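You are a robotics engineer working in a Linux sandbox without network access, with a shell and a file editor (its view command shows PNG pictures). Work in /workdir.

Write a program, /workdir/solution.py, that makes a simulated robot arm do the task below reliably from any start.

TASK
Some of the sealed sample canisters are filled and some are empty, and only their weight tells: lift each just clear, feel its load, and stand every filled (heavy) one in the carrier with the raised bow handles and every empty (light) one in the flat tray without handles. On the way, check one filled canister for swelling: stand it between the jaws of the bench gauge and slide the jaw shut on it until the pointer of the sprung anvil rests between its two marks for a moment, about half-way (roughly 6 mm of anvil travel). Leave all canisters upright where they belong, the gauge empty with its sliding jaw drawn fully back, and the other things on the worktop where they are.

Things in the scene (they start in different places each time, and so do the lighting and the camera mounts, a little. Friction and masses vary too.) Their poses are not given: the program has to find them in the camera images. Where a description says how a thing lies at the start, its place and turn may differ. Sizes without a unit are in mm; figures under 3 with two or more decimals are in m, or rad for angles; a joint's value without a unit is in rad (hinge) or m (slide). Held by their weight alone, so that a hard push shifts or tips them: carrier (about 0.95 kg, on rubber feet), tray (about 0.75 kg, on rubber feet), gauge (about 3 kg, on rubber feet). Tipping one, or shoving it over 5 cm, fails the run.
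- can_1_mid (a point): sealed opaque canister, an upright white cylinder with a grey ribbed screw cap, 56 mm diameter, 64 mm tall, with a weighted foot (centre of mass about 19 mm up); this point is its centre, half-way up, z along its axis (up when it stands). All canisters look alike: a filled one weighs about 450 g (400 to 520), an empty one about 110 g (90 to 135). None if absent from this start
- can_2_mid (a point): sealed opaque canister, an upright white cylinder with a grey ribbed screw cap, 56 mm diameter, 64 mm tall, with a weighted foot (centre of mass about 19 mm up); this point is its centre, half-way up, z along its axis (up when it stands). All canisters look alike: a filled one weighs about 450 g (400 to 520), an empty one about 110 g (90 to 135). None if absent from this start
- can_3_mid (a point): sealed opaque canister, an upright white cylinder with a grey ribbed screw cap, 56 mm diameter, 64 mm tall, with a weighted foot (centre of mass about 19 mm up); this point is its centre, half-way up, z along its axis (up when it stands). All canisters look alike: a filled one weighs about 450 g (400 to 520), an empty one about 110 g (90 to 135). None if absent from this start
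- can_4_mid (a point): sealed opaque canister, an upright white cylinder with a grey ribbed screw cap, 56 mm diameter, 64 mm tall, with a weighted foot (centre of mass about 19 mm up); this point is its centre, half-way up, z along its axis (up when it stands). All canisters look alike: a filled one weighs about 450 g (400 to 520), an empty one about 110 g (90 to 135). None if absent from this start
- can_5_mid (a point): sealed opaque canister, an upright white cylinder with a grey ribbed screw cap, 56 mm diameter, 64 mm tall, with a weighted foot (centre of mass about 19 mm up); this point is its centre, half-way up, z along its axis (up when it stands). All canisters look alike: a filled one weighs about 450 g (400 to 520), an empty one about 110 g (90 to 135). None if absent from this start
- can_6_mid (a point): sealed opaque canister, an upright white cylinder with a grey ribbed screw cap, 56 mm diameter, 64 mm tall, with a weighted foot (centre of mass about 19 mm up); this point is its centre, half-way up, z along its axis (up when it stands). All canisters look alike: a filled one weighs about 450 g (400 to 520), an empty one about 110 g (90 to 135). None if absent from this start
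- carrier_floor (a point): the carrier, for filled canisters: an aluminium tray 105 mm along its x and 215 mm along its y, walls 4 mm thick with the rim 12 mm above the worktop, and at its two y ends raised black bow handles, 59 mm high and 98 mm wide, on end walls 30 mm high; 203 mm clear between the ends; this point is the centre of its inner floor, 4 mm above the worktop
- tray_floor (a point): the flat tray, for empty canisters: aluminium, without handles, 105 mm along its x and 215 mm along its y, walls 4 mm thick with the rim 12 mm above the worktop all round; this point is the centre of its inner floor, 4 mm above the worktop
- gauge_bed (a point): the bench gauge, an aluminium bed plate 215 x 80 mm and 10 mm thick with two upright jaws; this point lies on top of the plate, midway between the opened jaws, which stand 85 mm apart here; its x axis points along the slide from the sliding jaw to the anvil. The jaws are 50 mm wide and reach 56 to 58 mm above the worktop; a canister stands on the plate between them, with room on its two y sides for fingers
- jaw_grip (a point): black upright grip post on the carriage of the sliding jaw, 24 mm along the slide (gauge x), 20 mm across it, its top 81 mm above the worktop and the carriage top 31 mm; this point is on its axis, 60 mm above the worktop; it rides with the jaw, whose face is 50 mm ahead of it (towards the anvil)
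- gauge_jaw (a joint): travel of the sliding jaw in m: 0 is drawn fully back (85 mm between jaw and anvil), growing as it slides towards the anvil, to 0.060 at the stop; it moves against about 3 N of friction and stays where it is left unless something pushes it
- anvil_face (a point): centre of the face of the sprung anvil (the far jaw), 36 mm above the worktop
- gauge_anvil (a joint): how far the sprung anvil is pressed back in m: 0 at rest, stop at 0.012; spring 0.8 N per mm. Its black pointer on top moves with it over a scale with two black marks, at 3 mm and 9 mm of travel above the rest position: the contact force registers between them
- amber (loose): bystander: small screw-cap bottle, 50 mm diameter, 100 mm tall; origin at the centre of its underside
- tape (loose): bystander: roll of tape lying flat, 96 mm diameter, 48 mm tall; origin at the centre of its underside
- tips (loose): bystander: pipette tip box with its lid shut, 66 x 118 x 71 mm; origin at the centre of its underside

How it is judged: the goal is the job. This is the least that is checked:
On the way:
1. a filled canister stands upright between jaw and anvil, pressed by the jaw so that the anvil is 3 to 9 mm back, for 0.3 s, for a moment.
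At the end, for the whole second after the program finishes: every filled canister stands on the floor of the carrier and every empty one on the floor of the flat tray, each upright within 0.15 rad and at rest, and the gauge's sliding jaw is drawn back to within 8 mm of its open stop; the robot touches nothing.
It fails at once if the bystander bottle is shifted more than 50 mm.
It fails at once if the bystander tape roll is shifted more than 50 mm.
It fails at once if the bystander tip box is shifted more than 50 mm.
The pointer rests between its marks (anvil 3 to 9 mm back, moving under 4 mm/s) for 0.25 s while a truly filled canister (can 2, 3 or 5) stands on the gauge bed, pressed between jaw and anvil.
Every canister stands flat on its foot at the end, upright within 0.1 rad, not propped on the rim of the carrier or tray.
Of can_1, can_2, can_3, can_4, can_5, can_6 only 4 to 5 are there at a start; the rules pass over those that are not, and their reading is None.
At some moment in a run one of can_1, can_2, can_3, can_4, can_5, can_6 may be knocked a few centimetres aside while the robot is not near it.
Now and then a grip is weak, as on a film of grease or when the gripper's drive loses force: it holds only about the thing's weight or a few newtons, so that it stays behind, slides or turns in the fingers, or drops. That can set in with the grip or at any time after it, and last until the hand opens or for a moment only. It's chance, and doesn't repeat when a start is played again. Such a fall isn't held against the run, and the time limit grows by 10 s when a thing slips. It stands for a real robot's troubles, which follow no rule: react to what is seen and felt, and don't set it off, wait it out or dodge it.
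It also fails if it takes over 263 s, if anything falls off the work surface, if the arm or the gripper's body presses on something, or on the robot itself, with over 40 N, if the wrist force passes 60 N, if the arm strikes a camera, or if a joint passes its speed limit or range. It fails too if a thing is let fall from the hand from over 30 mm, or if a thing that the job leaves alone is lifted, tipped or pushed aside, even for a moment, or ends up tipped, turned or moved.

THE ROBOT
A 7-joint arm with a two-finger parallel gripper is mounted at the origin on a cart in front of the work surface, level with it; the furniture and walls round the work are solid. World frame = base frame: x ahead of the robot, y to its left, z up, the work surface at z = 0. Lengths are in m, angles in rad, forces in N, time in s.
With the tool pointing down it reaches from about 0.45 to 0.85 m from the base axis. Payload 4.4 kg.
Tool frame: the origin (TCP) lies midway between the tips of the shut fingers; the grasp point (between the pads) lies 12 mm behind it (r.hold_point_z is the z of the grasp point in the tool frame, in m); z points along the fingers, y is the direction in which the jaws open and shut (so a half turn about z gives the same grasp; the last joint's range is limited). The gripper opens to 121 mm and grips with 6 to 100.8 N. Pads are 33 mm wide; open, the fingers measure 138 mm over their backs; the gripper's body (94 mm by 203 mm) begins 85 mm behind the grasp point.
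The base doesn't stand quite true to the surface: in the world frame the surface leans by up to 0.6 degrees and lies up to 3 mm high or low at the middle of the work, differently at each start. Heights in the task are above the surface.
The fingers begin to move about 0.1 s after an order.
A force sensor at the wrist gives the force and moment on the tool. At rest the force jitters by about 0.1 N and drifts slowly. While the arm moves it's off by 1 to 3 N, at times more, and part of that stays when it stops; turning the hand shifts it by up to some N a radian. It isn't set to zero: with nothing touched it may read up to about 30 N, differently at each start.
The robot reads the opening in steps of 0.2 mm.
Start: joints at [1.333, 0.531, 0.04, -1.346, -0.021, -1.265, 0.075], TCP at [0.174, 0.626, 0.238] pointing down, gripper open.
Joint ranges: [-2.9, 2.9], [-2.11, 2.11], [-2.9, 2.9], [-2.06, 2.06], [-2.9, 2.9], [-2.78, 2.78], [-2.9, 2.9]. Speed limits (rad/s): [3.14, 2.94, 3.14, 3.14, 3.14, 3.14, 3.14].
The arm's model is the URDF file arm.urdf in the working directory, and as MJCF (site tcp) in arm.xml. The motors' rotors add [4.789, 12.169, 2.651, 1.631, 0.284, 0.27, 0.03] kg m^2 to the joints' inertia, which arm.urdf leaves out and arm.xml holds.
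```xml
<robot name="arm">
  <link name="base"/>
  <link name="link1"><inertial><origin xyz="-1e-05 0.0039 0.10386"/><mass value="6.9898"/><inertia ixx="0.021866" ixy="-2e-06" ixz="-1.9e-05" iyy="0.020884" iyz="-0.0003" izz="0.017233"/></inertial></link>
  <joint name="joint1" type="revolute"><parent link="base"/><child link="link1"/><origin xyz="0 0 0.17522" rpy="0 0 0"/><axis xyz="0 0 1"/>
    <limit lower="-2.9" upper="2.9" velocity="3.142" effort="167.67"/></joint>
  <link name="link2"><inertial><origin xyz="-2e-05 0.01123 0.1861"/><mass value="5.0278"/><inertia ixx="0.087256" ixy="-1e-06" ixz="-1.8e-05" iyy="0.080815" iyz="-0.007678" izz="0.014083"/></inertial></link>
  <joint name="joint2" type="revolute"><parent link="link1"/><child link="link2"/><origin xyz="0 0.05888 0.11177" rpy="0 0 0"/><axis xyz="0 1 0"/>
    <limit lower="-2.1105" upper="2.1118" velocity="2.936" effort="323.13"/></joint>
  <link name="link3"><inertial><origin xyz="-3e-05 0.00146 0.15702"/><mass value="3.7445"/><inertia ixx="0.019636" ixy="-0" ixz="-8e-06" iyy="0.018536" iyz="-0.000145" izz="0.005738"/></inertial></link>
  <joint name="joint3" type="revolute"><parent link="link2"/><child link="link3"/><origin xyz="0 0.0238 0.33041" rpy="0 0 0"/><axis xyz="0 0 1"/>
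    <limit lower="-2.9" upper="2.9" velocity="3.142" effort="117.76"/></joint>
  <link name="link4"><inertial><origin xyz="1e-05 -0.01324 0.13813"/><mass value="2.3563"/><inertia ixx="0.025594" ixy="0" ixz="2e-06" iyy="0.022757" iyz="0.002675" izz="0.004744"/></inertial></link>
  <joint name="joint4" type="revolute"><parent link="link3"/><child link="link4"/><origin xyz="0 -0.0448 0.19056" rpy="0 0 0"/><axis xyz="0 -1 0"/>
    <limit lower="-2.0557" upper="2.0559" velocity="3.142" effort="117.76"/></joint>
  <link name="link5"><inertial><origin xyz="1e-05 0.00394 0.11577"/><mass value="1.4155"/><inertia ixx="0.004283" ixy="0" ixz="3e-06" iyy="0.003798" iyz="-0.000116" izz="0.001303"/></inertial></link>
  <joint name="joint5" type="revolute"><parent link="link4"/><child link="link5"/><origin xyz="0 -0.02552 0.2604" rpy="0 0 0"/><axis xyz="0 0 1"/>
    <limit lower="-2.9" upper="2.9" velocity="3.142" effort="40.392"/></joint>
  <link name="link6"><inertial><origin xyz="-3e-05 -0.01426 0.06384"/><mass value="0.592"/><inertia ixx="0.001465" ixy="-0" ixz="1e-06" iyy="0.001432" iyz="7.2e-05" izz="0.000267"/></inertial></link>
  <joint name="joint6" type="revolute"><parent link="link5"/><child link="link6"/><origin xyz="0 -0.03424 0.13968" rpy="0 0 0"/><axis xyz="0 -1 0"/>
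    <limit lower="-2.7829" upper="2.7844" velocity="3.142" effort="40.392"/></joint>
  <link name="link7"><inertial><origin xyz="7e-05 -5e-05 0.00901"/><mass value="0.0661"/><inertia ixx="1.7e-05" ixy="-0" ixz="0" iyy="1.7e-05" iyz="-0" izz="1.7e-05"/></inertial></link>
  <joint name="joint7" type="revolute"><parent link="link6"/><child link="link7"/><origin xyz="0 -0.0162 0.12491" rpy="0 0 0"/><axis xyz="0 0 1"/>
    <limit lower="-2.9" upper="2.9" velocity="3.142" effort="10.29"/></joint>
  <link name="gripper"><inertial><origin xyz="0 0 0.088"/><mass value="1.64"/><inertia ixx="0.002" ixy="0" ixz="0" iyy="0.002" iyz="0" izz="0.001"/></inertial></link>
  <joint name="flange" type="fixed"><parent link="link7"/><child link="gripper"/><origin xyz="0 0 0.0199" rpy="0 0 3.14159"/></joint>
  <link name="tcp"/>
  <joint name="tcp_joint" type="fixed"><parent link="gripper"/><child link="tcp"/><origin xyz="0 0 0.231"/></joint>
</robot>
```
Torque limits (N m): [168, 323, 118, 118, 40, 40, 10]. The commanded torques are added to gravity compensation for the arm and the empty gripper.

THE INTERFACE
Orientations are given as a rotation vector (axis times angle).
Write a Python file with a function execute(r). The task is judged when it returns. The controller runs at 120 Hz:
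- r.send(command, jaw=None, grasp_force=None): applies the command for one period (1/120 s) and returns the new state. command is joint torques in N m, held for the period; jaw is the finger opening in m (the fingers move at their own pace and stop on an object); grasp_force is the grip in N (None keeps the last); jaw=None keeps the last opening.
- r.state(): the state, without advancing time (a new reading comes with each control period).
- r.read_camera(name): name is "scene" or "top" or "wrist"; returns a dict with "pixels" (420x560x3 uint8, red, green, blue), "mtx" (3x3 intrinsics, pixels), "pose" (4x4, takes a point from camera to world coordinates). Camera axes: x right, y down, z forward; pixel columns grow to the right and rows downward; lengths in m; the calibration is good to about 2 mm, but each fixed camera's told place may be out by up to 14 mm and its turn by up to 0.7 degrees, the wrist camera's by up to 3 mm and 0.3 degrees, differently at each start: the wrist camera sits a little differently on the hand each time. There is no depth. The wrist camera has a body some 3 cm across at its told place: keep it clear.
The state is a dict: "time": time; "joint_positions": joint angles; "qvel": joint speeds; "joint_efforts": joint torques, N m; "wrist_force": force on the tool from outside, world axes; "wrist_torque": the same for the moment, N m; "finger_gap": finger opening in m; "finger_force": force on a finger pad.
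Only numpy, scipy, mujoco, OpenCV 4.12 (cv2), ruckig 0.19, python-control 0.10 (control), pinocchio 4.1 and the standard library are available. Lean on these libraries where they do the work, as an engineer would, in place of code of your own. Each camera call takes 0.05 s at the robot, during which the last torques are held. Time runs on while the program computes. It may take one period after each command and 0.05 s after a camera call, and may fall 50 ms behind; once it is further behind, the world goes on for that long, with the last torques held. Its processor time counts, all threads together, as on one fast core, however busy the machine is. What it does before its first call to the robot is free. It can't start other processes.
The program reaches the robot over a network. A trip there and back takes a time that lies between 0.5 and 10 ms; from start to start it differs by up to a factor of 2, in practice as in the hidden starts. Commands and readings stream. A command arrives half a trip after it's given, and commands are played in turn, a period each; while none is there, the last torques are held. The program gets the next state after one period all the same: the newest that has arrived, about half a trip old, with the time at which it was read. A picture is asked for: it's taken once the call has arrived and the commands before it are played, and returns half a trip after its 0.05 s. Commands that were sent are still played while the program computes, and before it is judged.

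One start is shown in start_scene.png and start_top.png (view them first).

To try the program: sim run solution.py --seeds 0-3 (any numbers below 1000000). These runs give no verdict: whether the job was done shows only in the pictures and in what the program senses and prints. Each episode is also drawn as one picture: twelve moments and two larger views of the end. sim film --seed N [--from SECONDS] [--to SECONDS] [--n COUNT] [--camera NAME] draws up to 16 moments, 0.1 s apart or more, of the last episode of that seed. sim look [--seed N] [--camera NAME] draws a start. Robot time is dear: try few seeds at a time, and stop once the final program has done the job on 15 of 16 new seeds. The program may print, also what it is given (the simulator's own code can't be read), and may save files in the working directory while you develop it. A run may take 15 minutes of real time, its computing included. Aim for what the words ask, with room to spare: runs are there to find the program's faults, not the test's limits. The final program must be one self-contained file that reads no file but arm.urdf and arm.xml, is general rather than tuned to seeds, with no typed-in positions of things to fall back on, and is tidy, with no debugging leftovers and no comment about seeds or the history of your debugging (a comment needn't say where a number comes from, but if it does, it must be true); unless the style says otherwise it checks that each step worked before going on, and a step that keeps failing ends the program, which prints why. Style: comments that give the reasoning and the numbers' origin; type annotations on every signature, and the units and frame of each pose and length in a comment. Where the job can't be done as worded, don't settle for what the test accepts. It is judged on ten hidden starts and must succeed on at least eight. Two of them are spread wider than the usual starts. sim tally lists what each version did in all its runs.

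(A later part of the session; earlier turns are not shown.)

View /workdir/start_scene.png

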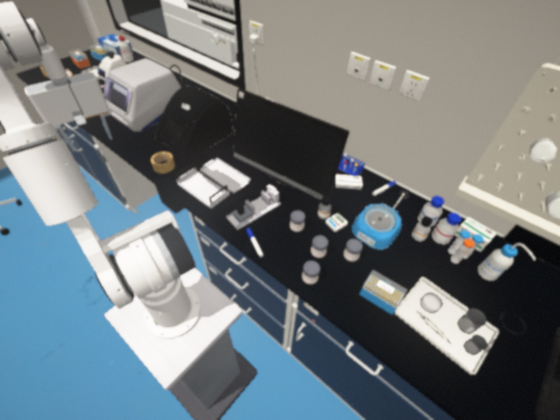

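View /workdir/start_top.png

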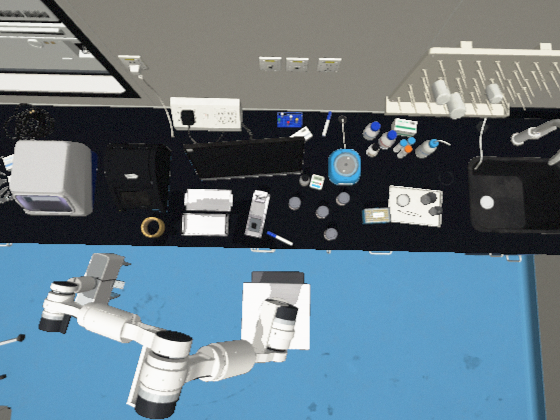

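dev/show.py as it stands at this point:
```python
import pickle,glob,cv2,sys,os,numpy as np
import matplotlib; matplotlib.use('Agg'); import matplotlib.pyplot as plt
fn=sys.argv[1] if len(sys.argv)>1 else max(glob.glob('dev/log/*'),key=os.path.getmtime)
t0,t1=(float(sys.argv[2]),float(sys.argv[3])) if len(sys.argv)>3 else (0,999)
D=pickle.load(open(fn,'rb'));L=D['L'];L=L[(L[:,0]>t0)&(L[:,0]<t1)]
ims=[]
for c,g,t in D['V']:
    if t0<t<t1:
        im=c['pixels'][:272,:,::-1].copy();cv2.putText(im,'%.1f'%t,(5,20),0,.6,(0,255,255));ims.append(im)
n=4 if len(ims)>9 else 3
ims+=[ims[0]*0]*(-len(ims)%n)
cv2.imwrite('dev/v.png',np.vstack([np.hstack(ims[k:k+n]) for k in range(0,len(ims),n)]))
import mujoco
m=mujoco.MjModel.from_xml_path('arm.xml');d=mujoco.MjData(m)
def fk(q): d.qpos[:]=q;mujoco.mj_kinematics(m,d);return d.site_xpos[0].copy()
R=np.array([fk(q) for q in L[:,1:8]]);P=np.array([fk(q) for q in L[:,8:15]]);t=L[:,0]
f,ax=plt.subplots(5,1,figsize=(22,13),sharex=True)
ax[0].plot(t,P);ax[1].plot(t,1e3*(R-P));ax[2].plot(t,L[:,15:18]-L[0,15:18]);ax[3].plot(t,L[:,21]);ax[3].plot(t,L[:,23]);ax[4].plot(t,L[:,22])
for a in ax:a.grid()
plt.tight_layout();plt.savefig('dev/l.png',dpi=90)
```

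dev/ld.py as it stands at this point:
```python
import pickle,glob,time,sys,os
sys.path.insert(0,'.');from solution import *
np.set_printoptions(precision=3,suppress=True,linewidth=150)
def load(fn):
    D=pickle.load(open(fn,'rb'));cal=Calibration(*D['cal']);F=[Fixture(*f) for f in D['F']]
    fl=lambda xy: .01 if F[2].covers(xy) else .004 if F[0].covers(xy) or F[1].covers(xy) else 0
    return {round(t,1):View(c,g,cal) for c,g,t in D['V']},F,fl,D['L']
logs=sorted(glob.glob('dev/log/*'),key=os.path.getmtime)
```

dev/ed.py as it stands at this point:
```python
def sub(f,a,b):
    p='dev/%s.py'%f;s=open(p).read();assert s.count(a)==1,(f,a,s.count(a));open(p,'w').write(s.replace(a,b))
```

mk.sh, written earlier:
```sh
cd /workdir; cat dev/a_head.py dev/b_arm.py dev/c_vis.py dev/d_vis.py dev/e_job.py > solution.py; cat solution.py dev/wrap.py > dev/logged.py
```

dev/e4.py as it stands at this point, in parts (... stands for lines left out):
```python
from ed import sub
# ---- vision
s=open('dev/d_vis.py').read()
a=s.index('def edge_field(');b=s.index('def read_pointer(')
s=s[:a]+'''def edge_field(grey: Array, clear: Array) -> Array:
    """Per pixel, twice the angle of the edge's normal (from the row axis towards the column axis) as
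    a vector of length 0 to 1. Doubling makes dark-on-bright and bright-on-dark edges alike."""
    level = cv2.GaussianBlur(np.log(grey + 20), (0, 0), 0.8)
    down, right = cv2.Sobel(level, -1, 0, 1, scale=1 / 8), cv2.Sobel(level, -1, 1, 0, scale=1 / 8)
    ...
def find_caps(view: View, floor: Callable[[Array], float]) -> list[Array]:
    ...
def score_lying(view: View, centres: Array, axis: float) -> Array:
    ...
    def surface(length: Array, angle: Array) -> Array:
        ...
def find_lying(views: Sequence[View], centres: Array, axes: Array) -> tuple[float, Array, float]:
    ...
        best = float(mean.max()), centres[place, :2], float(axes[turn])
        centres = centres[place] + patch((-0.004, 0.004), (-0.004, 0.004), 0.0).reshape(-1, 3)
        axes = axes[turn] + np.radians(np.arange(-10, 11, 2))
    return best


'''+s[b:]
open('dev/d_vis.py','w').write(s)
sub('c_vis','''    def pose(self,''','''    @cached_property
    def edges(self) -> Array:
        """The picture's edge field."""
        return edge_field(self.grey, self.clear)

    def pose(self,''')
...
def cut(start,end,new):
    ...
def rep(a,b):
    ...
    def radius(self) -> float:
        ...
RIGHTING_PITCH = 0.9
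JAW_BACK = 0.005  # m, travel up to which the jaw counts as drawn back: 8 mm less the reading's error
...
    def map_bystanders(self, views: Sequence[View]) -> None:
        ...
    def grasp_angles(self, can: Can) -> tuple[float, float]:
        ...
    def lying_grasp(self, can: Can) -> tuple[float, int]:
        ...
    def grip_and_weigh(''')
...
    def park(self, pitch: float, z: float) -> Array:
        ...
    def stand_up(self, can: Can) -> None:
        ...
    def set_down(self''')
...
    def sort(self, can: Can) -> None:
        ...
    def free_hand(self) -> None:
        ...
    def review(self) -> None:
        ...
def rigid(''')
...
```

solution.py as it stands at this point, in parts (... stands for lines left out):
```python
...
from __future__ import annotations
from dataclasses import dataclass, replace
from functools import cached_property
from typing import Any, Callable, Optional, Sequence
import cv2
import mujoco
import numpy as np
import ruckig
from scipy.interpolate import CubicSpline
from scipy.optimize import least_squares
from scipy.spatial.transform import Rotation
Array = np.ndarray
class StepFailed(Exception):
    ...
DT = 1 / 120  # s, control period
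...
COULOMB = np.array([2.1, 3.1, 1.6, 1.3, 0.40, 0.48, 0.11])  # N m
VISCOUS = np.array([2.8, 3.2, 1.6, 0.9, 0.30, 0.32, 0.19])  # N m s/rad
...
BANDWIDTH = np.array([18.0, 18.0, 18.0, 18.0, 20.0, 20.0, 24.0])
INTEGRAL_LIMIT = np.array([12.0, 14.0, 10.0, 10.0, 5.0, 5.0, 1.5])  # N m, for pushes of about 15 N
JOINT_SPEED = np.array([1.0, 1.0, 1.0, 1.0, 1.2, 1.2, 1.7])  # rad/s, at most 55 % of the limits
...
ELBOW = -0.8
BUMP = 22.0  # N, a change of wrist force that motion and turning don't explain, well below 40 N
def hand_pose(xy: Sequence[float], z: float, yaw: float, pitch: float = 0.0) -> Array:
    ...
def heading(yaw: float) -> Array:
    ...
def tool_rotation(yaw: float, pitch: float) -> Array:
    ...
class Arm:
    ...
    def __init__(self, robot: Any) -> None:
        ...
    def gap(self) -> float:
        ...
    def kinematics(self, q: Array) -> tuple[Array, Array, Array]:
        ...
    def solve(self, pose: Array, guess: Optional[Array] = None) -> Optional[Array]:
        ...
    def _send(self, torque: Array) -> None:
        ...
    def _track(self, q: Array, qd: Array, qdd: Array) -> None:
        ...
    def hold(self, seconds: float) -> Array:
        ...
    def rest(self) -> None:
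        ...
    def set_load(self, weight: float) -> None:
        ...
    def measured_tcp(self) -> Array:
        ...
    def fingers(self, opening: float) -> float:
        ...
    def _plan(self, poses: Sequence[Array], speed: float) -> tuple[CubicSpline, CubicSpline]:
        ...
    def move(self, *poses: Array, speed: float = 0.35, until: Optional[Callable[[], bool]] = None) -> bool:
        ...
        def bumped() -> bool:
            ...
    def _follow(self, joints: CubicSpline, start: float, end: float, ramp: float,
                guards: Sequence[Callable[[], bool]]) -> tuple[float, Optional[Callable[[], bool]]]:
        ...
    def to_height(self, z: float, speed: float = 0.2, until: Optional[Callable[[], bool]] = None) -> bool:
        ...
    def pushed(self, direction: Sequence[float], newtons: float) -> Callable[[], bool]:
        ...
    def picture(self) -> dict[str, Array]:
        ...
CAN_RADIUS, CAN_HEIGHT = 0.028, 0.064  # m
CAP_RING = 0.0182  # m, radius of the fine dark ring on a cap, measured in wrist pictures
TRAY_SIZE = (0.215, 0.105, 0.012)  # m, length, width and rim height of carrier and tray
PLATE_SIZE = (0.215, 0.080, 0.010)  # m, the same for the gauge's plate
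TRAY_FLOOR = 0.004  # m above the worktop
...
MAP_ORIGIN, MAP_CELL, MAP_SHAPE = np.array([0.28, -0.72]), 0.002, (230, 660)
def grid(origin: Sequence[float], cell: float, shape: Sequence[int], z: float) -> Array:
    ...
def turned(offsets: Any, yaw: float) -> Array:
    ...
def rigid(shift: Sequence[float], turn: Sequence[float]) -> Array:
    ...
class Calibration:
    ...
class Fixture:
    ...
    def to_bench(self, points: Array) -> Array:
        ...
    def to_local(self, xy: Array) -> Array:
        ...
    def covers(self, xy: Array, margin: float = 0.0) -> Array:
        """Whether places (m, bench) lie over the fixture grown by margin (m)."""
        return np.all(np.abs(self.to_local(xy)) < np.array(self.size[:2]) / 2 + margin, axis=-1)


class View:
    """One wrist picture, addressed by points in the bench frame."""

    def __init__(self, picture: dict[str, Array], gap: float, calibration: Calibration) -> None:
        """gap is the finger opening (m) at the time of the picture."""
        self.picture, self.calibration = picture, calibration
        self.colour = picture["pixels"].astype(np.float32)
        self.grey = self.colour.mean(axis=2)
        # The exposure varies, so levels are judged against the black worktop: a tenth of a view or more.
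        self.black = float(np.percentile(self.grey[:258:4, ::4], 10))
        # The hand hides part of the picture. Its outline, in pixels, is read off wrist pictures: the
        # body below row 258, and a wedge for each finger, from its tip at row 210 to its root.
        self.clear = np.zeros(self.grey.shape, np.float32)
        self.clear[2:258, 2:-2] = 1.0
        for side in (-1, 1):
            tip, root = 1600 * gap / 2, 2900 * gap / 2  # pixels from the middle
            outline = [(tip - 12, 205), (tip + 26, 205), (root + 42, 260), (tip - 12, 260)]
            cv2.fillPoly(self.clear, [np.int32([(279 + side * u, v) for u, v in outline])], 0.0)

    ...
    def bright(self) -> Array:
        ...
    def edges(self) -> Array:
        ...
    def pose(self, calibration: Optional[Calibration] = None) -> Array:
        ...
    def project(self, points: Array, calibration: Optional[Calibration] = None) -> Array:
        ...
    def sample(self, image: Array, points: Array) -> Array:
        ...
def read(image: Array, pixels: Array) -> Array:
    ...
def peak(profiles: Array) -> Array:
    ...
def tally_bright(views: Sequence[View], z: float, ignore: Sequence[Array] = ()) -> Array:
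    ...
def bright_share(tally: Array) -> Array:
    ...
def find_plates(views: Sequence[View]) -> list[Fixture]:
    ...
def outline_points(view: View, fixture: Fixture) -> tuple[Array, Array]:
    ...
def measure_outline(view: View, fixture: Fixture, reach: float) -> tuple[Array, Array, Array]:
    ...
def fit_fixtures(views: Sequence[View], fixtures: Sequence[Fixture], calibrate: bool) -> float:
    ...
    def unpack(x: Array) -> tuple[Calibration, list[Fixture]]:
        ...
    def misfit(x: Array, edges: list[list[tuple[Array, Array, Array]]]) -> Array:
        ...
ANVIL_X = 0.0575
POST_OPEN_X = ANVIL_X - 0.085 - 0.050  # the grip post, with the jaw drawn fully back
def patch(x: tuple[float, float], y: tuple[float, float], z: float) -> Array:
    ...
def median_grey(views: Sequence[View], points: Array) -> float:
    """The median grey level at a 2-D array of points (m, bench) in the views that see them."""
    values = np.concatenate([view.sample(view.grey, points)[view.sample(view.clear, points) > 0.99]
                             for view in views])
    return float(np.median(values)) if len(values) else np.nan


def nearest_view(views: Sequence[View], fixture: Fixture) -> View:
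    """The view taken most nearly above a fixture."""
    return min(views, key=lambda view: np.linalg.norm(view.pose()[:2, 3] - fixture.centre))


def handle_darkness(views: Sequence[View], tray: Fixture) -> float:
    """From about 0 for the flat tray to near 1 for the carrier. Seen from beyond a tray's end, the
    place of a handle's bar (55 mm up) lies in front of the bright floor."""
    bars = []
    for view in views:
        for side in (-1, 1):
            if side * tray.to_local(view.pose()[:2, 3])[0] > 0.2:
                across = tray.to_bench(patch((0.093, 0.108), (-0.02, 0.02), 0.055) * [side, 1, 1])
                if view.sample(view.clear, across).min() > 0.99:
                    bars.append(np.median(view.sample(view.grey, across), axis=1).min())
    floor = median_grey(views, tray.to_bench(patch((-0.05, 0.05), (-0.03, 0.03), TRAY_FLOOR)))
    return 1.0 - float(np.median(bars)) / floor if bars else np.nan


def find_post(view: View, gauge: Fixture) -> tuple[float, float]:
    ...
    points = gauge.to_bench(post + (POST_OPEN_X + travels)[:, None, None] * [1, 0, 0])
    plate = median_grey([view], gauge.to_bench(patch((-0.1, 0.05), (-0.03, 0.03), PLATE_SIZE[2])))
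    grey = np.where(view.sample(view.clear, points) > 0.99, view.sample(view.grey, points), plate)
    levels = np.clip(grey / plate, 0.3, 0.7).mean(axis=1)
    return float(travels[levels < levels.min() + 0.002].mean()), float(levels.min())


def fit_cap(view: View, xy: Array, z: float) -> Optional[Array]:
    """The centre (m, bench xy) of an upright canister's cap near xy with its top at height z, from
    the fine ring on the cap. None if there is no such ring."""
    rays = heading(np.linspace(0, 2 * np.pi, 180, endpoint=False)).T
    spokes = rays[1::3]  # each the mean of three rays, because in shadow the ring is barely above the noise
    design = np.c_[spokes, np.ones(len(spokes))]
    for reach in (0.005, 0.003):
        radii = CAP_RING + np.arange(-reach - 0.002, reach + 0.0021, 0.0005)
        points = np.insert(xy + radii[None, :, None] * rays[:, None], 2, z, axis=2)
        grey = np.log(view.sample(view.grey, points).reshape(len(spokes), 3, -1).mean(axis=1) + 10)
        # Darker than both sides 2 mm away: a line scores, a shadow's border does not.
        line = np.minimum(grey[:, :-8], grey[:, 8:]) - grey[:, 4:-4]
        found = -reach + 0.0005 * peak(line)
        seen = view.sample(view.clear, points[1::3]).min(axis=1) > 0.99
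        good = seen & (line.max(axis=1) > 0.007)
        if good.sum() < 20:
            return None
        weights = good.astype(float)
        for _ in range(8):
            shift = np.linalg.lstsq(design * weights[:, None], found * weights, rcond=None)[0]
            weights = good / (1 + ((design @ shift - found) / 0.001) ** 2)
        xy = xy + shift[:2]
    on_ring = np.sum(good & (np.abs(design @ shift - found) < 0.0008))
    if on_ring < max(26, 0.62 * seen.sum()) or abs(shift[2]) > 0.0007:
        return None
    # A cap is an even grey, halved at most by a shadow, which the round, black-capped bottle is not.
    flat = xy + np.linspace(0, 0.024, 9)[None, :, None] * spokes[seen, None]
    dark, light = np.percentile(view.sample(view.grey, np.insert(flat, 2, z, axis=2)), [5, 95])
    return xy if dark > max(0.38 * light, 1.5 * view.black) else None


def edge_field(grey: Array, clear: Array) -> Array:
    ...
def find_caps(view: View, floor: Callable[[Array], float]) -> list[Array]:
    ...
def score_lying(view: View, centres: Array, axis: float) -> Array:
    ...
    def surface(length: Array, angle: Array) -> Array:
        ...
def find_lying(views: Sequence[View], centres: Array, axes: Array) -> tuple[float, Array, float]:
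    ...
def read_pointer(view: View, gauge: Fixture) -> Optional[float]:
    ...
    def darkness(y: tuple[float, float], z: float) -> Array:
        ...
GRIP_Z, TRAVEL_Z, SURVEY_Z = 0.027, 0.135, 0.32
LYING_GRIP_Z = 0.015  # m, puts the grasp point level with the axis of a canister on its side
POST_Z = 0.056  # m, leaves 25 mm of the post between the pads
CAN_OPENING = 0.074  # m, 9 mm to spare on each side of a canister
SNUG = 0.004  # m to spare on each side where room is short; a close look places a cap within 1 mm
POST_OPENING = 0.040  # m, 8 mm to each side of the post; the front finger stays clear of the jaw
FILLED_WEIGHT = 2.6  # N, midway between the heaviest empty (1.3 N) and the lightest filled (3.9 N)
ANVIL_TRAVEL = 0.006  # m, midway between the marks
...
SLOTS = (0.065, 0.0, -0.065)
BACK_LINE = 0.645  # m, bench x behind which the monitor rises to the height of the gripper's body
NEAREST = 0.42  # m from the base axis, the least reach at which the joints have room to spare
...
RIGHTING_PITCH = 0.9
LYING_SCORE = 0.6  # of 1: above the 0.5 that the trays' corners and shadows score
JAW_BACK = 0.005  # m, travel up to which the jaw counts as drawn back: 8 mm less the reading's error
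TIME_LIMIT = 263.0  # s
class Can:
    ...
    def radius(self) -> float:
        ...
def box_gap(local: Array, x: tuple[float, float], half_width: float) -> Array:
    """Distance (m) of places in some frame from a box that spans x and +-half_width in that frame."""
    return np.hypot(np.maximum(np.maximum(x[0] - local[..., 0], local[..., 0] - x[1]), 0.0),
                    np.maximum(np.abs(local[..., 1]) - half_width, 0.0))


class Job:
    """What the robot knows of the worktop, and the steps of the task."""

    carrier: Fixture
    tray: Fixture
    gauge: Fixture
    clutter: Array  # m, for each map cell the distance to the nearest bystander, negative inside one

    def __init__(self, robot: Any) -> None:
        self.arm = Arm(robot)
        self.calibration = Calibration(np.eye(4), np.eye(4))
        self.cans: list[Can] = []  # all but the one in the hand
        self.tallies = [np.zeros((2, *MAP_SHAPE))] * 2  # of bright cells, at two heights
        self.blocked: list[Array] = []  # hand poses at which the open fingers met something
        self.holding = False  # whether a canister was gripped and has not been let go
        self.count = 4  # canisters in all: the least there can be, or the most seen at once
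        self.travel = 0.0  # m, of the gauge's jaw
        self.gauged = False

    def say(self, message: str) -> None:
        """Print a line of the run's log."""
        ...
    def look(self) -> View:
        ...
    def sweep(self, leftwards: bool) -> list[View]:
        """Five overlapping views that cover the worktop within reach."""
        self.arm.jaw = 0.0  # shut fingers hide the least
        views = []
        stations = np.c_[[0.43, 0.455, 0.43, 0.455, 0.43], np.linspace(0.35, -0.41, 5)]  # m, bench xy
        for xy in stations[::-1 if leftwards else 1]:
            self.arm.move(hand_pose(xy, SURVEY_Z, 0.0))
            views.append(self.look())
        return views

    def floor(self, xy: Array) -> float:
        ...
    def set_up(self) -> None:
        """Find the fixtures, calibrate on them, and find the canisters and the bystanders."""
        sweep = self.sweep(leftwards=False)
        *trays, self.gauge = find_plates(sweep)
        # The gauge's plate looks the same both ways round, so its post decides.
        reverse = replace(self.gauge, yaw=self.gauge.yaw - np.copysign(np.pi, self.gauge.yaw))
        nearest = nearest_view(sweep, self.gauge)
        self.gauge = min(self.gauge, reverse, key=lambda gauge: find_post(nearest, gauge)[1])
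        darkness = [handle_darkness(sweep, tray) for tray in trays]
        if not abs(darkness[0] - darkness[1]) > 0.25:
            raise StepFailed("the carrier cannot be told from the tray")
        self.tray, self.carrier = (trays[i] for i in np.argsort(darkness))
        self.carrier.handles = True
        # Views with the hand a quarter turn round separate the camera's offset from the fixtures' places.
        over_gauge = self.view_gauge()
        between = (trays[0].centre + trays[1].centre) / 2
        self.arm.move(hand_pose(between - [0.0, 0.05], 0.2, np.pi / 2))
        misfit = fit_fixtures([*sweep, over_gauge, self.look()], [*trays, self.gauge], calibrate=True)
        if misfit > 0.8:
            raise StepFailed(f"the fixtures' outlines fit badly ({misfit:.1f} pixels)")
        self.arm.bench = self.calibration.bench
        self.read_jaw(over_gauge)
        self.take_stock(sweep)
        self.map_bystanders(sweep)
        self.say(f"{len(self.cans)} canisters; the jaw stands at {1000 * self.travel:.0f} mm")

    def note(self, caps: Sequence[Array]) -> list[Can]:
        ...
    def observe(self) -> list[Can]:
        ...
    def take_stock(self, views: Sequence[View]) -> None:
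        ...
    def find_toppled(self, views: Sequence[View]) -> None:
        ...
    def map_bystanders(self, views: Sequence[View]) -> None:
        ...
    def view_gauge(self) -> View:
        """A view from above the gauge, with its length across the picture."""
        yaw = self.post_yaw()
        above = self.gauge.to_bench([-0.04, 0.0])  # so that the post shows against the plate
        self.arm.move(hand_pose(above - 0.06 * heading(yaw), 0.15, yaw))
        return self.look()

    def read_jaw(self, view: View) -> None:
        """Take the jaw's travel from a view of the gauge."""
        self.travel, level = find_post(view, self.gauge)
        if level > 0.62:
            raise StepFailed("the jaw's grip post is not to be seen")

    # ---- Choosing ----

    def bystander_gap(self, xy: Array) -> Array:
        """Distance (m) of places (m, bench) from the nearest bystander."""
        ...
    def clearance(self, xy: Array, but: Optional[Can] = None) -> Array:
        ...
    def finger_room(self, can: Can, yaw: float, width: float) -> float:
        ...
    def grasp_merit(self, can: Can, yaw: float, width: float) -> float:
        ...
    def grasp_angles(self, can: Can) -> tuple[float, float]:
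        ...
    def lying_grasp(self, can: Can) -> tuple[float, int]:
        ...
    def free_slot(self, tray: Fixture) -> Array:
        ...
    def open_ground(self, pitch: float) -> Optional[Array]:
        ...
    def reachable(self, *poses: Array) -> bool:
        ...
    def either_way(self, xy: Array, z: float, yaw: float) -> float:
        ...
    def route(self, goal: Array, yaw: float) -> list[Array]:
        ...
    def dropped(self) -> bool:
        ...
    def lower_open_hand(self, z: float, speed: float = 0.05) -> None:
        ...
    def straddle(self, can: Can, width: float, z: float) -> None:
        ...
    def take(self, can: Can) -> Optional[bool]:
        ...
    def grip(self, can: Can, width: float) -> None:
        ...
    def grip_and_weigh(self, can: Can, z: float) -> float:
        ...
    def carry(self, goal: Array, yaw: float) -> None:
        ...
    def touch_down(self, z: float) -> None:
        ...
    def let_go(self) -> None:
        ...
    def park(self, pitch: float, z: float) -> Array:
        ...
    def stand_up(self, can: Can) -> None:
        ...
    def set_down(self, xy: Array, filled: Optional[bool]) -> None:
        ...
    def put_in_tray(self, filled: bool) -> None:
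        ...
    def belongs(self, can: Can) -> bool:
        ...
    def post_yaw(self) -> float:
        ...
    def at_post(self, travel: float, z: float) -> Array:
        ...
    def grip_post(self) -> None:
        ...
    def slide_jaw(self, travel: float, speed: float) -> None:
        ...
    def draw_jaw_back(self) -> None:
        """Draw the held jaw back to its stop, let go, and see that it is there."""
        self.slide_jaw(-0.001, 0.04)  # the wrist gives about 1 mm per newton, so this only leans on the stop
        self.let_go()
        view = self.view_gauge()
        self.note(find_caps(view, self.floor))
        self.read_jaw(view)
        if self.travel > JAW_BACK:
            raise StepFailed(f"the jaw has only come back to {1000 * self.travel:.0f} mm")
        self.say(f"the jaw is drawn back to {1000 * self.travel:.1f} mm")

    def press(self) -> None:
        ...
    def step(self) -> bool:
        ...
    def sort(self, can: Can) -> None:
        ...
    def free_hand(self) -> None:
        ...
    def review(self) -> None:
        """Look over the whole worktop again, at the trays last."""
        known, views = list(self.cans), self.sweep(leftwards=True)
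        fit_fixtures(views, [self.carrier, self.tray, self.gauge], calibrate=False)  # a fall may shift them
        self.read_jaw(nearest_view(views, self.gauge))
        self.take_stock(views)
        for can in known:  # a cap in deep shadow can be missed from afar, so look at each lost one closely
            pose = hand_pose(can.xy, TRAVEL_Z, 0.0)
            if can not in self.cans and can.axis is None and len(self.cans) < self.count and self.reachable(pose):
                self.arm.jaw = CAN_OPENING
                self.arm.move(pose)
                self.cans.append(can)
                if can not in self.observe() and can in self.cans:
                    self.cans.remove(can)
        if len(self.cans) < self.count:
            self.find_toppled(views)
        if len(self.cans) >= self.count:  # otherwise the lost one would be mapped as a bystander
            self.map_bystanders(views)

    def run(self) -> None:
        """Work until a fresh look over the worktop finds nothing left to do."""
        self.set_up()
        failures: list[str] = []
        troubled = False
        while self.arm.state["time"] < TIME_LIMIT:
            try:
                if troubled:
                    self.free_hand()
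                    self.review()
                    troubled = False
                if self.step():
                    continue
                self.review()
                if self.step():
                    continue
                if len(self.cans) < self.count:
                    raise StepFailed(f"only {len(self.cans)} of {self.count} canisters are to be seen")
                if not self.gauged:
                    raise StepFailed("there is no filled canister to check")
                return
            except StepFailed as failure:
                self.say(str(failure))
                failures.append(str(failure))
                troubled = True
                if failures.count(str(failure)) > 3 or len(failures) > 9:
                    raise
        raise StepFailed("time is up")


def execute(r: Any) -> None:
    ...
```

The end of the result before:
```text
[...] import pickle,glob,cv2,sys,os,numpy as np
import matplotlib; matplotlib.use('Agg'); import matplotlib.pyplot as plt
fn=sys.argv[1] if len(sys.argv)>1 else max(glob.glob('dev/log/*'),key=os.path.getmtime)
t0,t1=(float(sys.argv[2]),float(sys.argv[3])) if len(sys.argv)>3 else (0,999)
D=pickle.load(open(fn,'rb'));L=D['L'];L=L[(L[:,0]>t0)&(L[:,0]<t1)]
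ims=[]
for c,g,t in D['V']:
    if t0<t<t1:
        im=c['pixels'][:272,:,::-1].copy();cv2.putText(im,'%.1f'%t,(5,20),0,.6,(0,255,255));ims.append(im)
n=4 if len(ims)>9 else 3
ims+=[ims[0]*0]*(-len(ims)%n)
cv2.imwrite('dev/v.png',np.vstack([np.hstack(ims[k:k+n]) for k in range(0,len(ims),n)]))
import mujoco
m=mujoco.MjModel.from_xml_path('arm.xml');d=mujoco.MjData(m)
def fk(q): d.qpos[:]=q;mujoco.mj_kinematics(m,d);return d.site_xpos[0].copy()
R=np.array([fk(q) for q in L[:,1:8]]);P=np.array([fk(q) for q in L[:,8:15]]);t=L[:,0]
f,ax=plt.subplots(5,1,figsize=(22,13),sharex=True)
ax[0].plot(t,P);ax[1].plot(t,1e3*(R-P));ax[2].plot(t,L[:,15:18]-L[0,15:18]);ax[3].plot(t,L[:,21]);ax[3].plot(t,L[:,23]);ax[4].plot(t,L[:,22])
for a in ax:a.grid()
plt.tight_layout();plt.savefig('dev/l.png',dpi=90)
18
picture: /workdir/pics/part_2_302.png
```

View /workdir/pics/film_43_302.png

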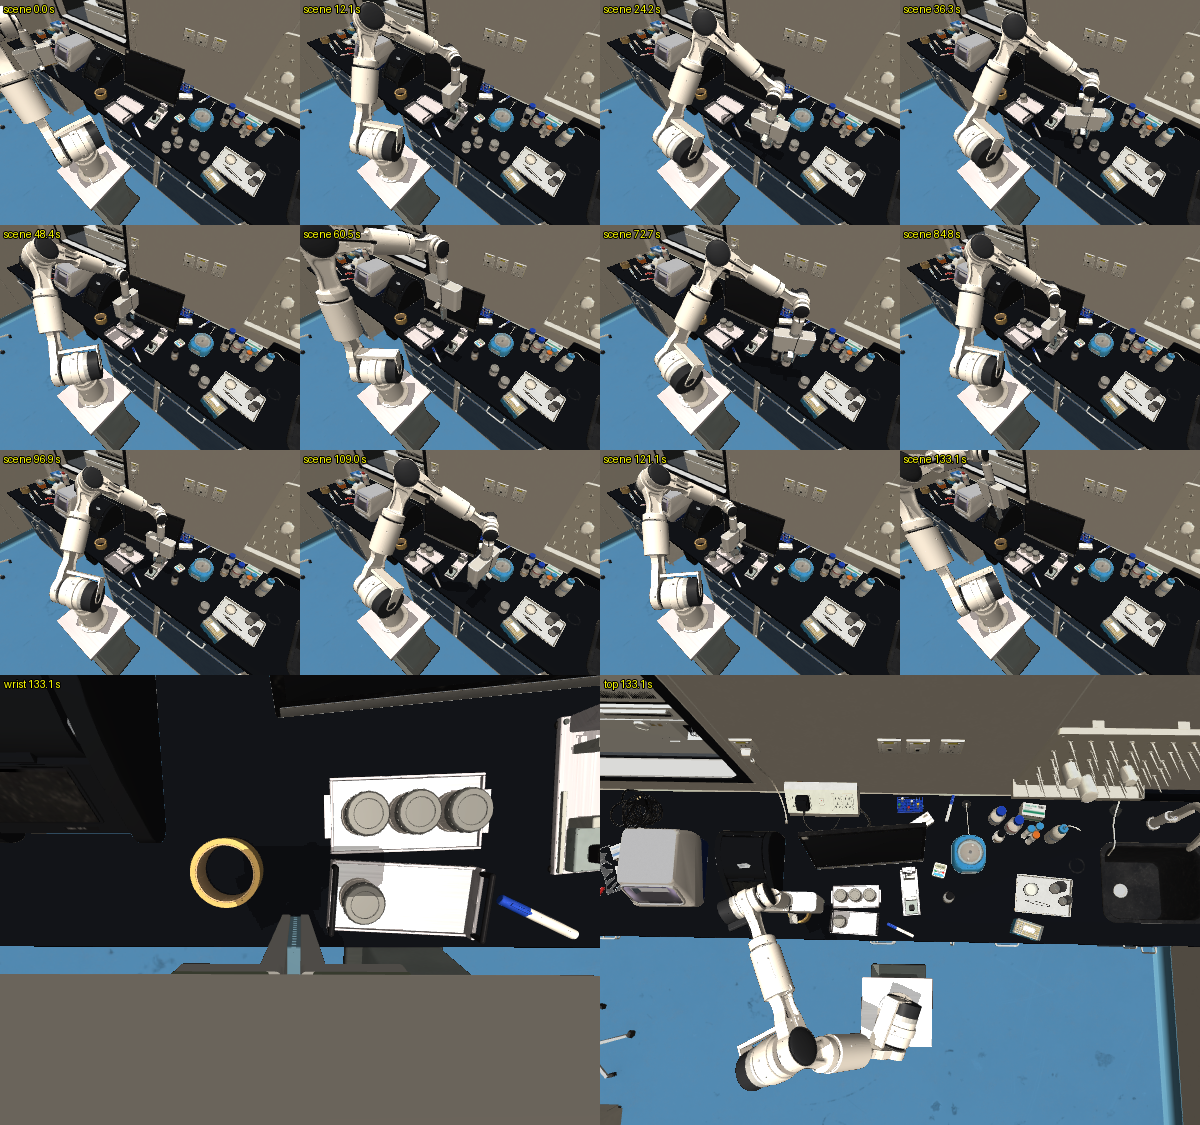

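```bash
cd /workdir && python dev/show.py
```

View /workdir/dev/v.png

View /workdir/pics/part_2_302.png

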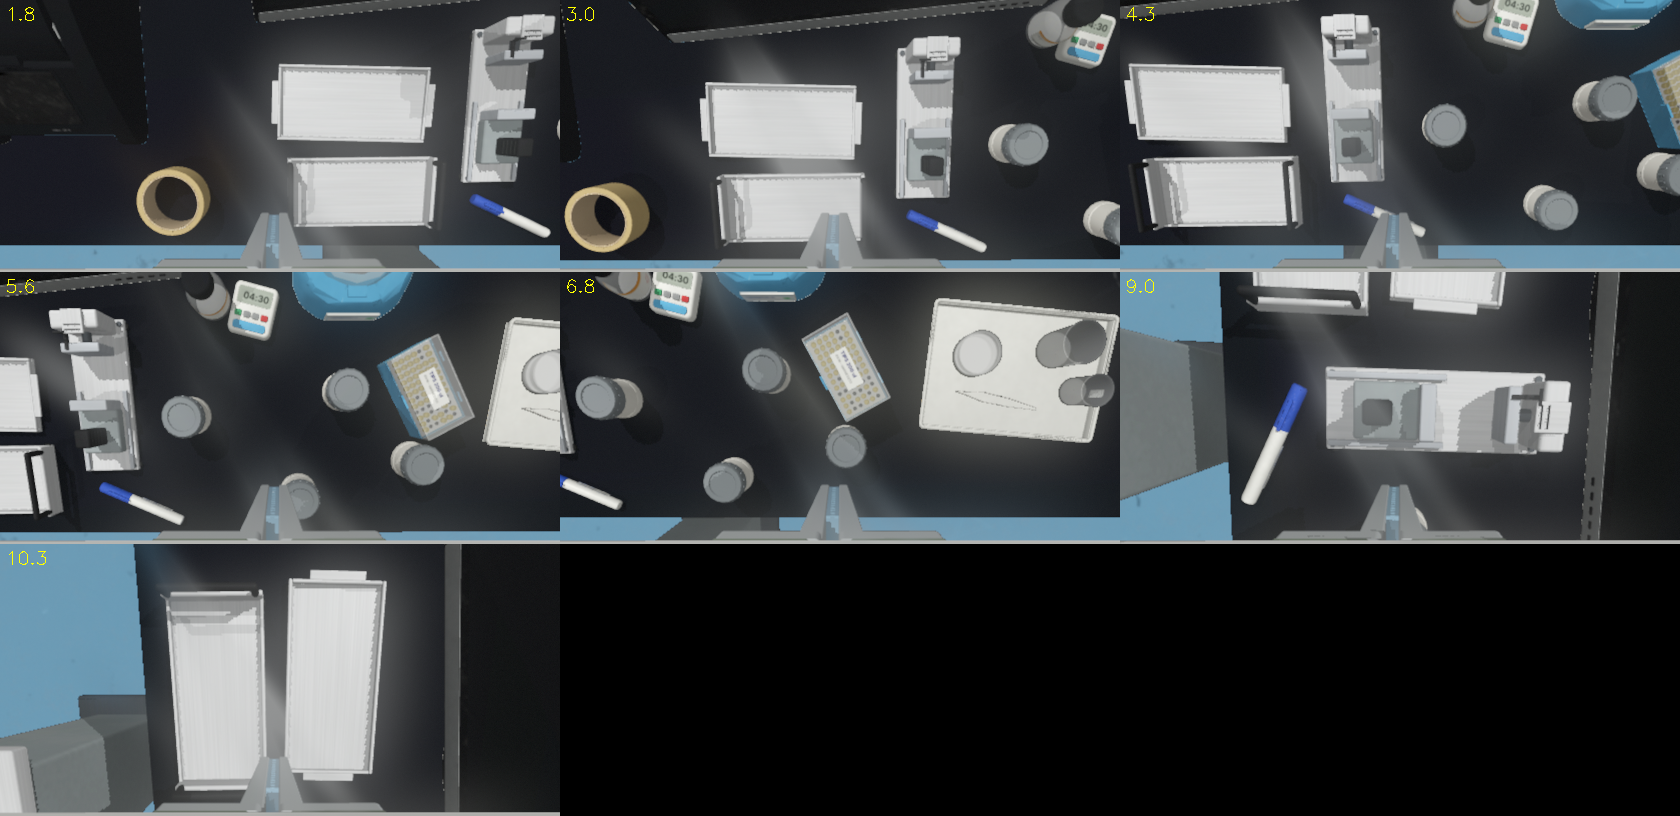

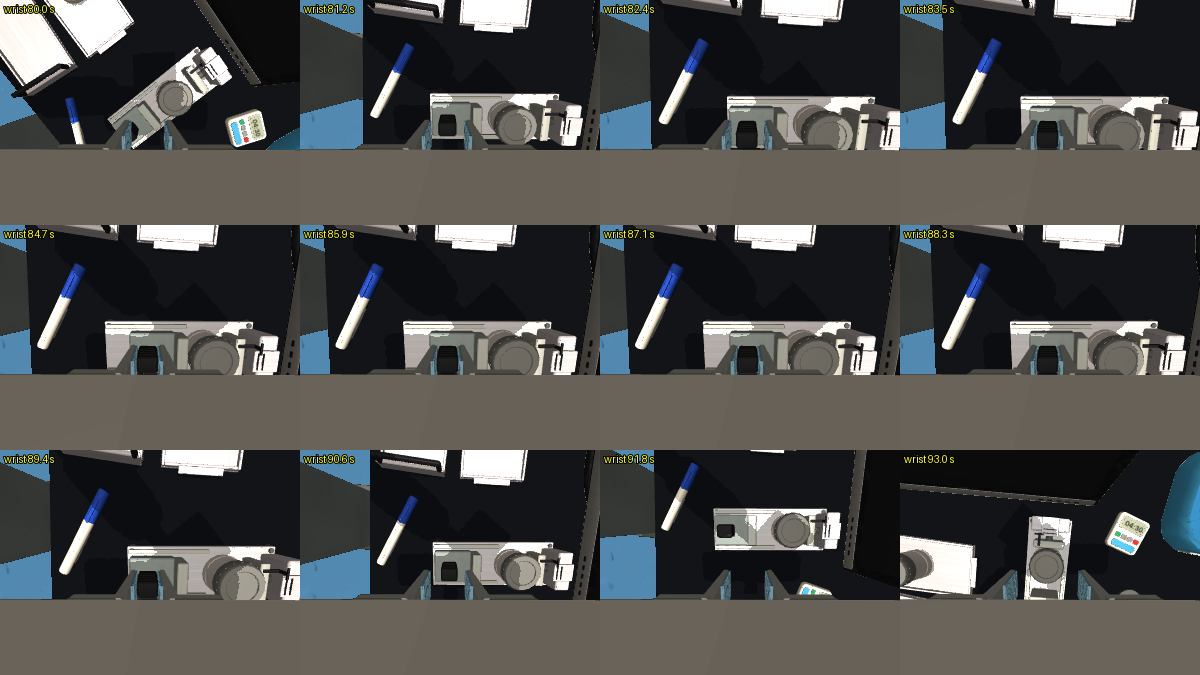

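```bash
cd /workdir && cat > dev/t13.py <<'EOF'
from ld import *
def find_post2(views, gauge):
    travels = np.arange(-0.006, 0.064, 0.0005)
    run = np.linspace(-0.005, 0.005, 6)
    normals = np.repeat([(1.0, 0.0), (-1.0, 0.0), (0.0, 1.0), (0.0, -1.0)], len(run), axis=0)
    rim = normals * [0.012, 0.010] + np.tile(run, 4)[:, None] * normals[:, ::-1]
    rims = rim + (POST_OPEN_X + travels)[:, None, None] * [1, 0]
    steps, seen = 0.0, 0.0
    for view in views:
        faced = np.sum((gauge.to_local(view.pose()[:2, 3]) - rims) * normals, axis=2) > 0
        inner, outer = (gauge.to_bench(np.dstack([rims + offset * normals, np.where(faced, 0.031, 0.081)])) for offset in (-0.0015, 0.0015))
        clear = view.sample(view.clear, outer) * view.sample(view.clear, inner) > 0.99
        ratio = (view.sample(view.grey, outer) + 10) / (view.sample(view.grey, inner) + 10)
        steps = steps + np.sum(clear * np.tanh(np.log(ratio) / 0.3), axis=1); seen = seen + clear.sum(axis=1)
    scores = steps / np.maximum(seen, len(rim))
    return float(travels[scores > scores.max() - 0.03].mean()), float(scores.max()), scores[np.abs(travels-travels[scores.argmax()])>0.008].max()
if __name__=='__main__':
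  for fn in logs:
    V,F,fl,L=load(fn)
    if len(F)<3: continue
    g=F[2]; rev=replace(g,yaw=g.yaw-np.copysign(np.pi,g.yaw))
    vs=list(V.values()); f=lambda r:'%5.1f %.2f (%.2f)'%(1e3*r[0],r[1],r[2] if len(r)>2 else 0)
    print(fn[-10:],'sweep',f(find_post2(vs[:5],g)),'rev',f(find_post2(vs[:5],rev)),'| over',f(find_post2(vs[5:6],g)),'old',f(find_post(vs[5],g)),end=' | ')
    for t,v in list(V.items())[7:]:
        c=g.to_local(v.pose()[:2,3])
        if np.linalg.norm(v.pose()[:3,3]-vs[5].pose()[:3,3])<0.01: print(f(find_post2([v],g)),end=' ')
    if len(vs)>20: print('| end',f(find_post2(vs[-5:],g)),end='')
    print()
EOF
PYTHONPATH=dev python dev/t13.py
```

```text
Traceback (most recent call last):
  File "/workdir/dev/t13.py", line 1, in <module>
    from ld import *
  File "/workdir/dev/ld.py", line 2, in <module>
    sys.path.insert(0,'.');from solution import *
                           ^^^^^^^^^^^^^^^^^^^^^^
  File "/workdir/solution.py", line 24, in <module>
    import cv2
ModuleNotFoundError: No module named 'cv2'
```

```bash
cd /workdir && python dev/t13.py
```

```text
925948.pkl sweep   9.0 0.75 (0.22) rev  14.3 0.21 (0.06) | over  28.8 0.00 (0.00) old   nan nan (0.00) | | end   0.3 0.48 (0.16)
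340099.pkl sweep   8.3 0.65 (0.29) rev  25.6 0.04 (0.03) | over   7.8 1.00 (0.47) old   8.5 0.36 (0.00) |   0.5 0.98 (0.53)   0.3 0.97 (0.53) | end  -0.2 0.57 (0.27)
882332.pkl sweep  31.3 0.73 (0.21) rev  15.0 0.27 (0.20) | over  31.3 0.97 (0.58) old  31.0 0.45 (0.00) |   0.3 0.99 (0.45)   0.8 0.99 (0.46) | end   0.8 0.75 (0.18)
593463.pkl sweep  24.5 0.68 (0.20) rev  14.0 0.20 (0.11) | over  24.0 1.00 (0.60) old  24.0 0.33 (0.00) |   1.0 1.00 (0.49)   1.3 1.00 (0.49) | end   1.0 0.53 (0.14)
527992.pkl sweep  13.8 0.70 (0.26) rev  13.3 0.37 (0.11) | over  13.0 1.00 (0.48) old  13.3 0.32 (0.00) |   0.3 1.00 (0.52)   0.8 1.00 (0.52) | end   0.5 0.59 (0.28)
301749.pkl sweep  31.8 0.76 (0.29) rev  13.6 0.20 (0.12) | over  31.8 0.99 (0.55) old  31.5 0.41 (0.00) | 
568128.pkl sweep   8.3 0.65 (0.29) rev  26.6 0.04 (0.03) | over   7.8 1.00 (0.47) old   8.5 0.36 (0.00) | 
569117.pkl sweep   8.3 0.65 (0.29) rev  25.6 0.04 (0.03) | over   7.8 1.00 (0.48) old   8.5 0.36 (0.00) | 
430239.pkl sweep   8.8 0.65 (0.29) rev  28.9 0.04 (0.03) | over   8.3 1.00 (0.47) old   9.0 0.36 (0.00) |   0.0 0.98 (0.51) | end  -0.5 0.60 (0.33)
489420.pkl sweep  13.5 0.70 (0.25) rev  13.5 0.35 (0.13) | over  13.0 1.00 (0.49) old  13.3 0.32 (0.00) |  -0.2 1.00 (0.52) | end   0.3 0.59 (0.28)
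092342.pkl sweep  25.5 0.76 (0.30) rev  10.0 0.33 (0.23) | over  25.8 1.00 (0.57) old  25.3 0.34 (0.00) |  -0.2 1.00 (0.45)  -0.2 1.00 (0.45) | end   0.0 0.66 (0.33)
124505.pkl sweep  38.0 0.71 (0.25) rev   5.8 0.21 (0.20) | over  37.8 0.94 (0.49) old  37.8 0.54 (0.00) |   0.0 0.98 (0.53)  -0.2 0.96 (0.53) | end   0.5 0.68 (0.31)
361292.pkl sweep  38.0 0.70 (0.24) rev   5.8 0.21 (0.21) | over  37.8 0.93 (0.46) old  37.8 0.54 (0.00) |   0.0 0.97 (0.54)   0.0 0.96 (0.52) | end   0.8 0.65 (0.30)
163644.pkl sweep  46.3 0.67 (0.11) rev  11.3 0.22 (0.11) | over  46.3 0.92 (0.51) old  46.3 0.44 (0.00) | 
558900.pkl sweep  46.3 0.67 (0.11) rev  12.8 0.23 (0.10) | over  46.3 0.92 (0.51) old  46.5 0.44 (0.00) |  -0.2 0.98 (0.55)  -0.2 0.95 (0.52) | end   0.5 0.70 (0.11)
943587.pkl sweep  24.0 0.55 (0.18) rev  35.3 0.27 (0.13) | over  24.5 0.76 (0.35) old  24.8 0.65 (0.00) | 
/workdir/solution.py:580: RuntimeWarning: Mean of empty slice.
  return float(travels[levels < levels.min() + 0.002].mean()), float(levels.min())
numpy/_core/_methods.py:144: RuntimeWarning: invalid value encountered in scalar divide
  ret = ret.dtype.type(ret / rcount)
```

```bash
cd /workdir && cat > dev/t14.py <<'EOF'
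from t13 import *
for fn in logs:
    V,F,fl,L=load(fn)
    if len(F)<3: continue
    g=F[2]; rev=replace(g,yaw=g.yaw-np.copysign(np.pi,g.yaw))
    vs=list(V.values()); f=lambda r:'%5.1f %.2f'%(1e3*r[0],r[1])
    near=lambda w,n: sorted(w,key=lambda v:np.linalg.norm(v.pose()[:2,3]-g.centre))[:n]
    print(fn[-10:],*[f(find_post2(near(vs[:5],n),g))+' r%.2f |'%find_post2(near(vs[:5],n),rev)[1] for n in (1,2,3)],*[f(find_post2(near(vs[-5:],n),g)) for n in (1,2,3) if len(vs)>20])
EOF
python dev/t14.py
```

```text
925948.pkl   8.8 1.00 r0.36 |   8.8 1.00 r0.30 |   8.8 0.91 r0.27 |   0.8 0.99  -0.2 0.57   0.3 0.48
340099.pkl   7.8 0.99 r0.25 |   8.0 0.98 r0.11 |   8.3 0.81 r0.13 |   0.8 0.99  -0.5 0.77   0.3 0.67
882332.pkl  31.5 0.95 r0.36 |  31.3 0.78 r0.42 |  31.5 0.72 r0.30 |   1.0 0.96   1.0 0.82   1.0 0.74
593463.pkl  24.0 1.00 r0.25 |  24.0 0.99 r0.22 |  24.0 0.82 r0.15 |   1.3 0.99   1.0 0.99   0.5 0.67
527992.pkl  13.5 0.99 r0.49 |  13.3 0.98 r0.55 |  13.5 0.85 r0.37 |   1.0 0.99   1.0 0.97   0.3 0.72
301749.pkl  31.5 0.99 r0.39 |  32.0 0.75 r0.32 |  31.5 0.69 r0.24 |
568128.pkl   7.8 0.99 r0.25 |   8.3 0.98 r0.11 |   8.3 0.81 r0.13 |
569117.pkl   7.8 0.99 r0.25 |   8.3 0.98 r0.10 |   8.3 0.81 r0.13 |
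430239.pkl   8.3 0.99 r0.25 |   8.8 0.98 r0.09 |   8.8 0.81 r0.11 |  22.5 0.74   0.0 0.99  -0.5 0.80
489420.pkl  13.5 0.99 r0.50 |  13.3 0.98 r0.55 |  13.3 0.86 r0.36 |   0.3 0.98   0.5 0.98   0.0 0.73
092342.pkl  25.8 1.00 r0.27 |  26.0 0.98 r0.34 |  25.8 0.86 r0.32 |   0.3 1.00   0.0 0.98   0.0 0.80
124505.pkl  38.0 0.95 r0.33 |  38.0 0.72 r0.25 |  38.0 0.70 r0.25 |   0.0 0.95   0.8 0.83   0.8 0.74
361292.pkl  38.0 0.95 r0.33 |  38.0 0.71 r0.25 |  38.0 0.69 r0.25 |   0.3 0.96   1.0 0.77   0.8 0.70
163644.pkl  46.3 0.94 r0.28 |  46.3 0.70 r0.21 |  46.3 0.65 r0.24 |
558900.pkl  46.3 0.94 r0.27 |  46.3 0.70 r0.20 |  46.3 0.65 r0.24 |   0.0 0.97   0.5 0.71   0.5 0.67
943587.pkl  24.3 0.77 r0.35 |  24.3 0.85 r0.27 |  24.3 0.67 r0.28 |
```

```bash
cd /workdir && cat > dev/e6.py <<'EOF'
from ed import sub
import re
s=open('dev/d_vis.py').read()
a=s.index('def nearest_view'); b=s.index('def handle_darkness'); s=s[:a]+s[b:]
a=s.index('def find_post'); b=s.index('def fit_cap')
s=s[:a]+'''def find_post(views: Sequence[View], gauge: Fixture) -> tuple[float, float]:
    """The jaw's travel (m) at which the outline of the black grip post best matches the three views
    nearest the gauge, and a score that is 1 if it is darker inside than outside all the way round.
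    Flare and shadow change the post's own level too much for that to be of use."""
    travels = np.arange(-0.006, 0.064, 0.0005)
    run = np.linspace(-0.005, 0.005, 6)  # m along each side, clear of the rounded corners
    normals = np.repeat([(1.0, 0.0), (-1.0, 0.0), (0.0, 1.0), (0.0, -1.0)], len(run), axis=0)
    rim = normals * [0.012, 0.010] + np.tile(run, 4)[:, None] * normals[:, ::-1]  # m, about the post's axis
    rims = rim + (POST_OPEN_X + travels)[:, None, None] * [1, 0]  # m, gauge frame, for each travel
    steps, seen = np.zeros(len(travels)), np.zeros(len(travels))
    for view in sorted(views, key=lambda view: np.linalg.norm(view.pose()[:2, 3] - gauge.centre))[:3]:
        # A side that faces the camera is outlined by its foot, 31 mm up, any other by its top, 81 mm up.
        z = np.where(np.sum((gauge.to_local(view.pose()[:2, 3]) - rims) * normals, axis=2) > 0, 0.031, 0.081)
        inner, outer = (gauge.to_bench(np.dstack([rims + offset * normals, z])) for offset in (-0.0015, 0.0015))
        clear = view.sample(view.clear, inner) * view.sample(view.clear, outer) > 0.99
        ratio = (view.sample(view.grey, outer) + 10) / (view.sample(view.grey, inner) + 10)
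        steps += np.sum(clear * np.tanh(np.log(ratio) / 0.3), axis=1)
        seen += clear.sum(axis=1)
    scores = steps / np.maximum(seen, len(rim))
    return float(travels[scores > scores.max() - 0.03].mean()), float(scores.max())


'''+s[b:]
open('dev/d_vis.py','w').write(s)
sub('e_job','''        nearest = nearest_view(sweep, self.gauge)
        self.gauge = min(self.gauge, reverse, key=lambda gauge: find_post(nearest, gauge)[1])
''','''        self.gauge = max(self.gauge, reverse, key=lambda gauge: find_post(sweep, gauge)[1])
''')
sub('e_job','''        self.arm.bench = self.calibration.bench
        self.read_jaw(over_gauge)
''','''        self.read_jaw([over_gauge, *sweep])
        self.arm.bench = self.calibration.bench
''')
sub('e_job','''    def read_jaw(self, view: View) -> None:
        """Take the jaw's travel from a view of the gauge."""
        self.travel, level = find_post(view, self.gauge)
        if level > 0.62:
''','''    def read_jaw(self, views: Sequence[View]) -> None:
        """Take the jaw's travel from views of the gauge."""
        self.travel, score = find_post(views, self.gauge)
        if score < 0.4:  # in wrist pictures the post scores about 0.5 at worst
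''')
sub('e_job','self.read_jaw(view)\n','self.read_jaw([view])\n')
sub('e_job','self.read_jaw(nearest_view(views, self.gauge))','self.read_jaw(views)')
sub('e_job','''        """Five overlapping views that cover the worktop within reach."""
''','''        """Five overlapping views that cover the worktop within reach. Each sweep is taken 30 mm or
        more to the side of the one before, so that flare and shadows fall on other things."""
''')
sub('e_job','''        for xy in stations[::-1 if leftwards else 1]:
''','''        stations[:, 1] -= 0.03 * (self.sweeps % 3)
        self.sweeps += 1
        for xy in stations[::-1 if leftwards else 1]:
''')
sub('e_job','''        self.gauged = False

''','''        self.gauged = False
        self.sweeps = 0

''')
sub('e_job','''        sweep = self.sweep(leftwards=False)
''','''        self.calibration = Calibration(np.eye(4), np.eye(4))  # a failed try may have spoilt it
        sweep = self.sweep(leftwards=False)
''')
sub('e_job','''        self.calibration = Calibration(np.eye(4), np.eye(4))
        self.cans''','''        self.cans''')
sub('e_job','''    carrier: Fixture
''','''    calibration: Calibration
    carrier: Fixture
''')
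sub('e_job','''        self.set_up()
        failures: list[str] = []
        troubled = False
        while self.arm.state["time"] < TIME_LIMIT:
            try:
                if troubled:
                    self.free_hand()
                    self.review()
                    troubled = False
''','''        failures: list[str] = []
        ready, troubled = False, False
        while self.arm.state["time"] < TIME_LIMIT:
            try:
                if not ready:
                    self.set_up()
                elif troubled:
                    self.free_hand()
                    self.review()
                ready, troubled = True, False
''')
EOF
python dev/e6.py && sh dev/mk.sh && awk 'length>120' solution.py; grep -n nearest_view solution.py; sim run dev/logged.py --seeds 301
```

```text
seed 301: ran (117.41 s, 0.86 s of it while the program computed)
  peaks (forces smoothed over 0.04 s; joint_speed as a share of its limit): {'wrist_N': 11.14, 'joint_speed': 0.54}
  printed:
      10.3 s  4 canisters; the jaw stands at 24 mm
      17.5 s  the jaw is drawn back to 0.0 mm
      24.2 s  filled canister, 4.2 N
      37.1 s  the pointer shows 5.2 mm
      41.9 s  the jaw is drawn back to 0.0 mm
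      50.3 s  filled canister, 4.0 N
      65.5 s  empty canister, 1.2 N
      82.0 s  filled canister, 5.1 N
      99.1 s  filled canister, 4.2 N
     115.5 s  done: 3 filled in the carrier, 1 empty in the tray
    dev/log/35733782017.pkl
seed 301 drawn, picture: /workdir/pics/film_45_301.png
1 run
```

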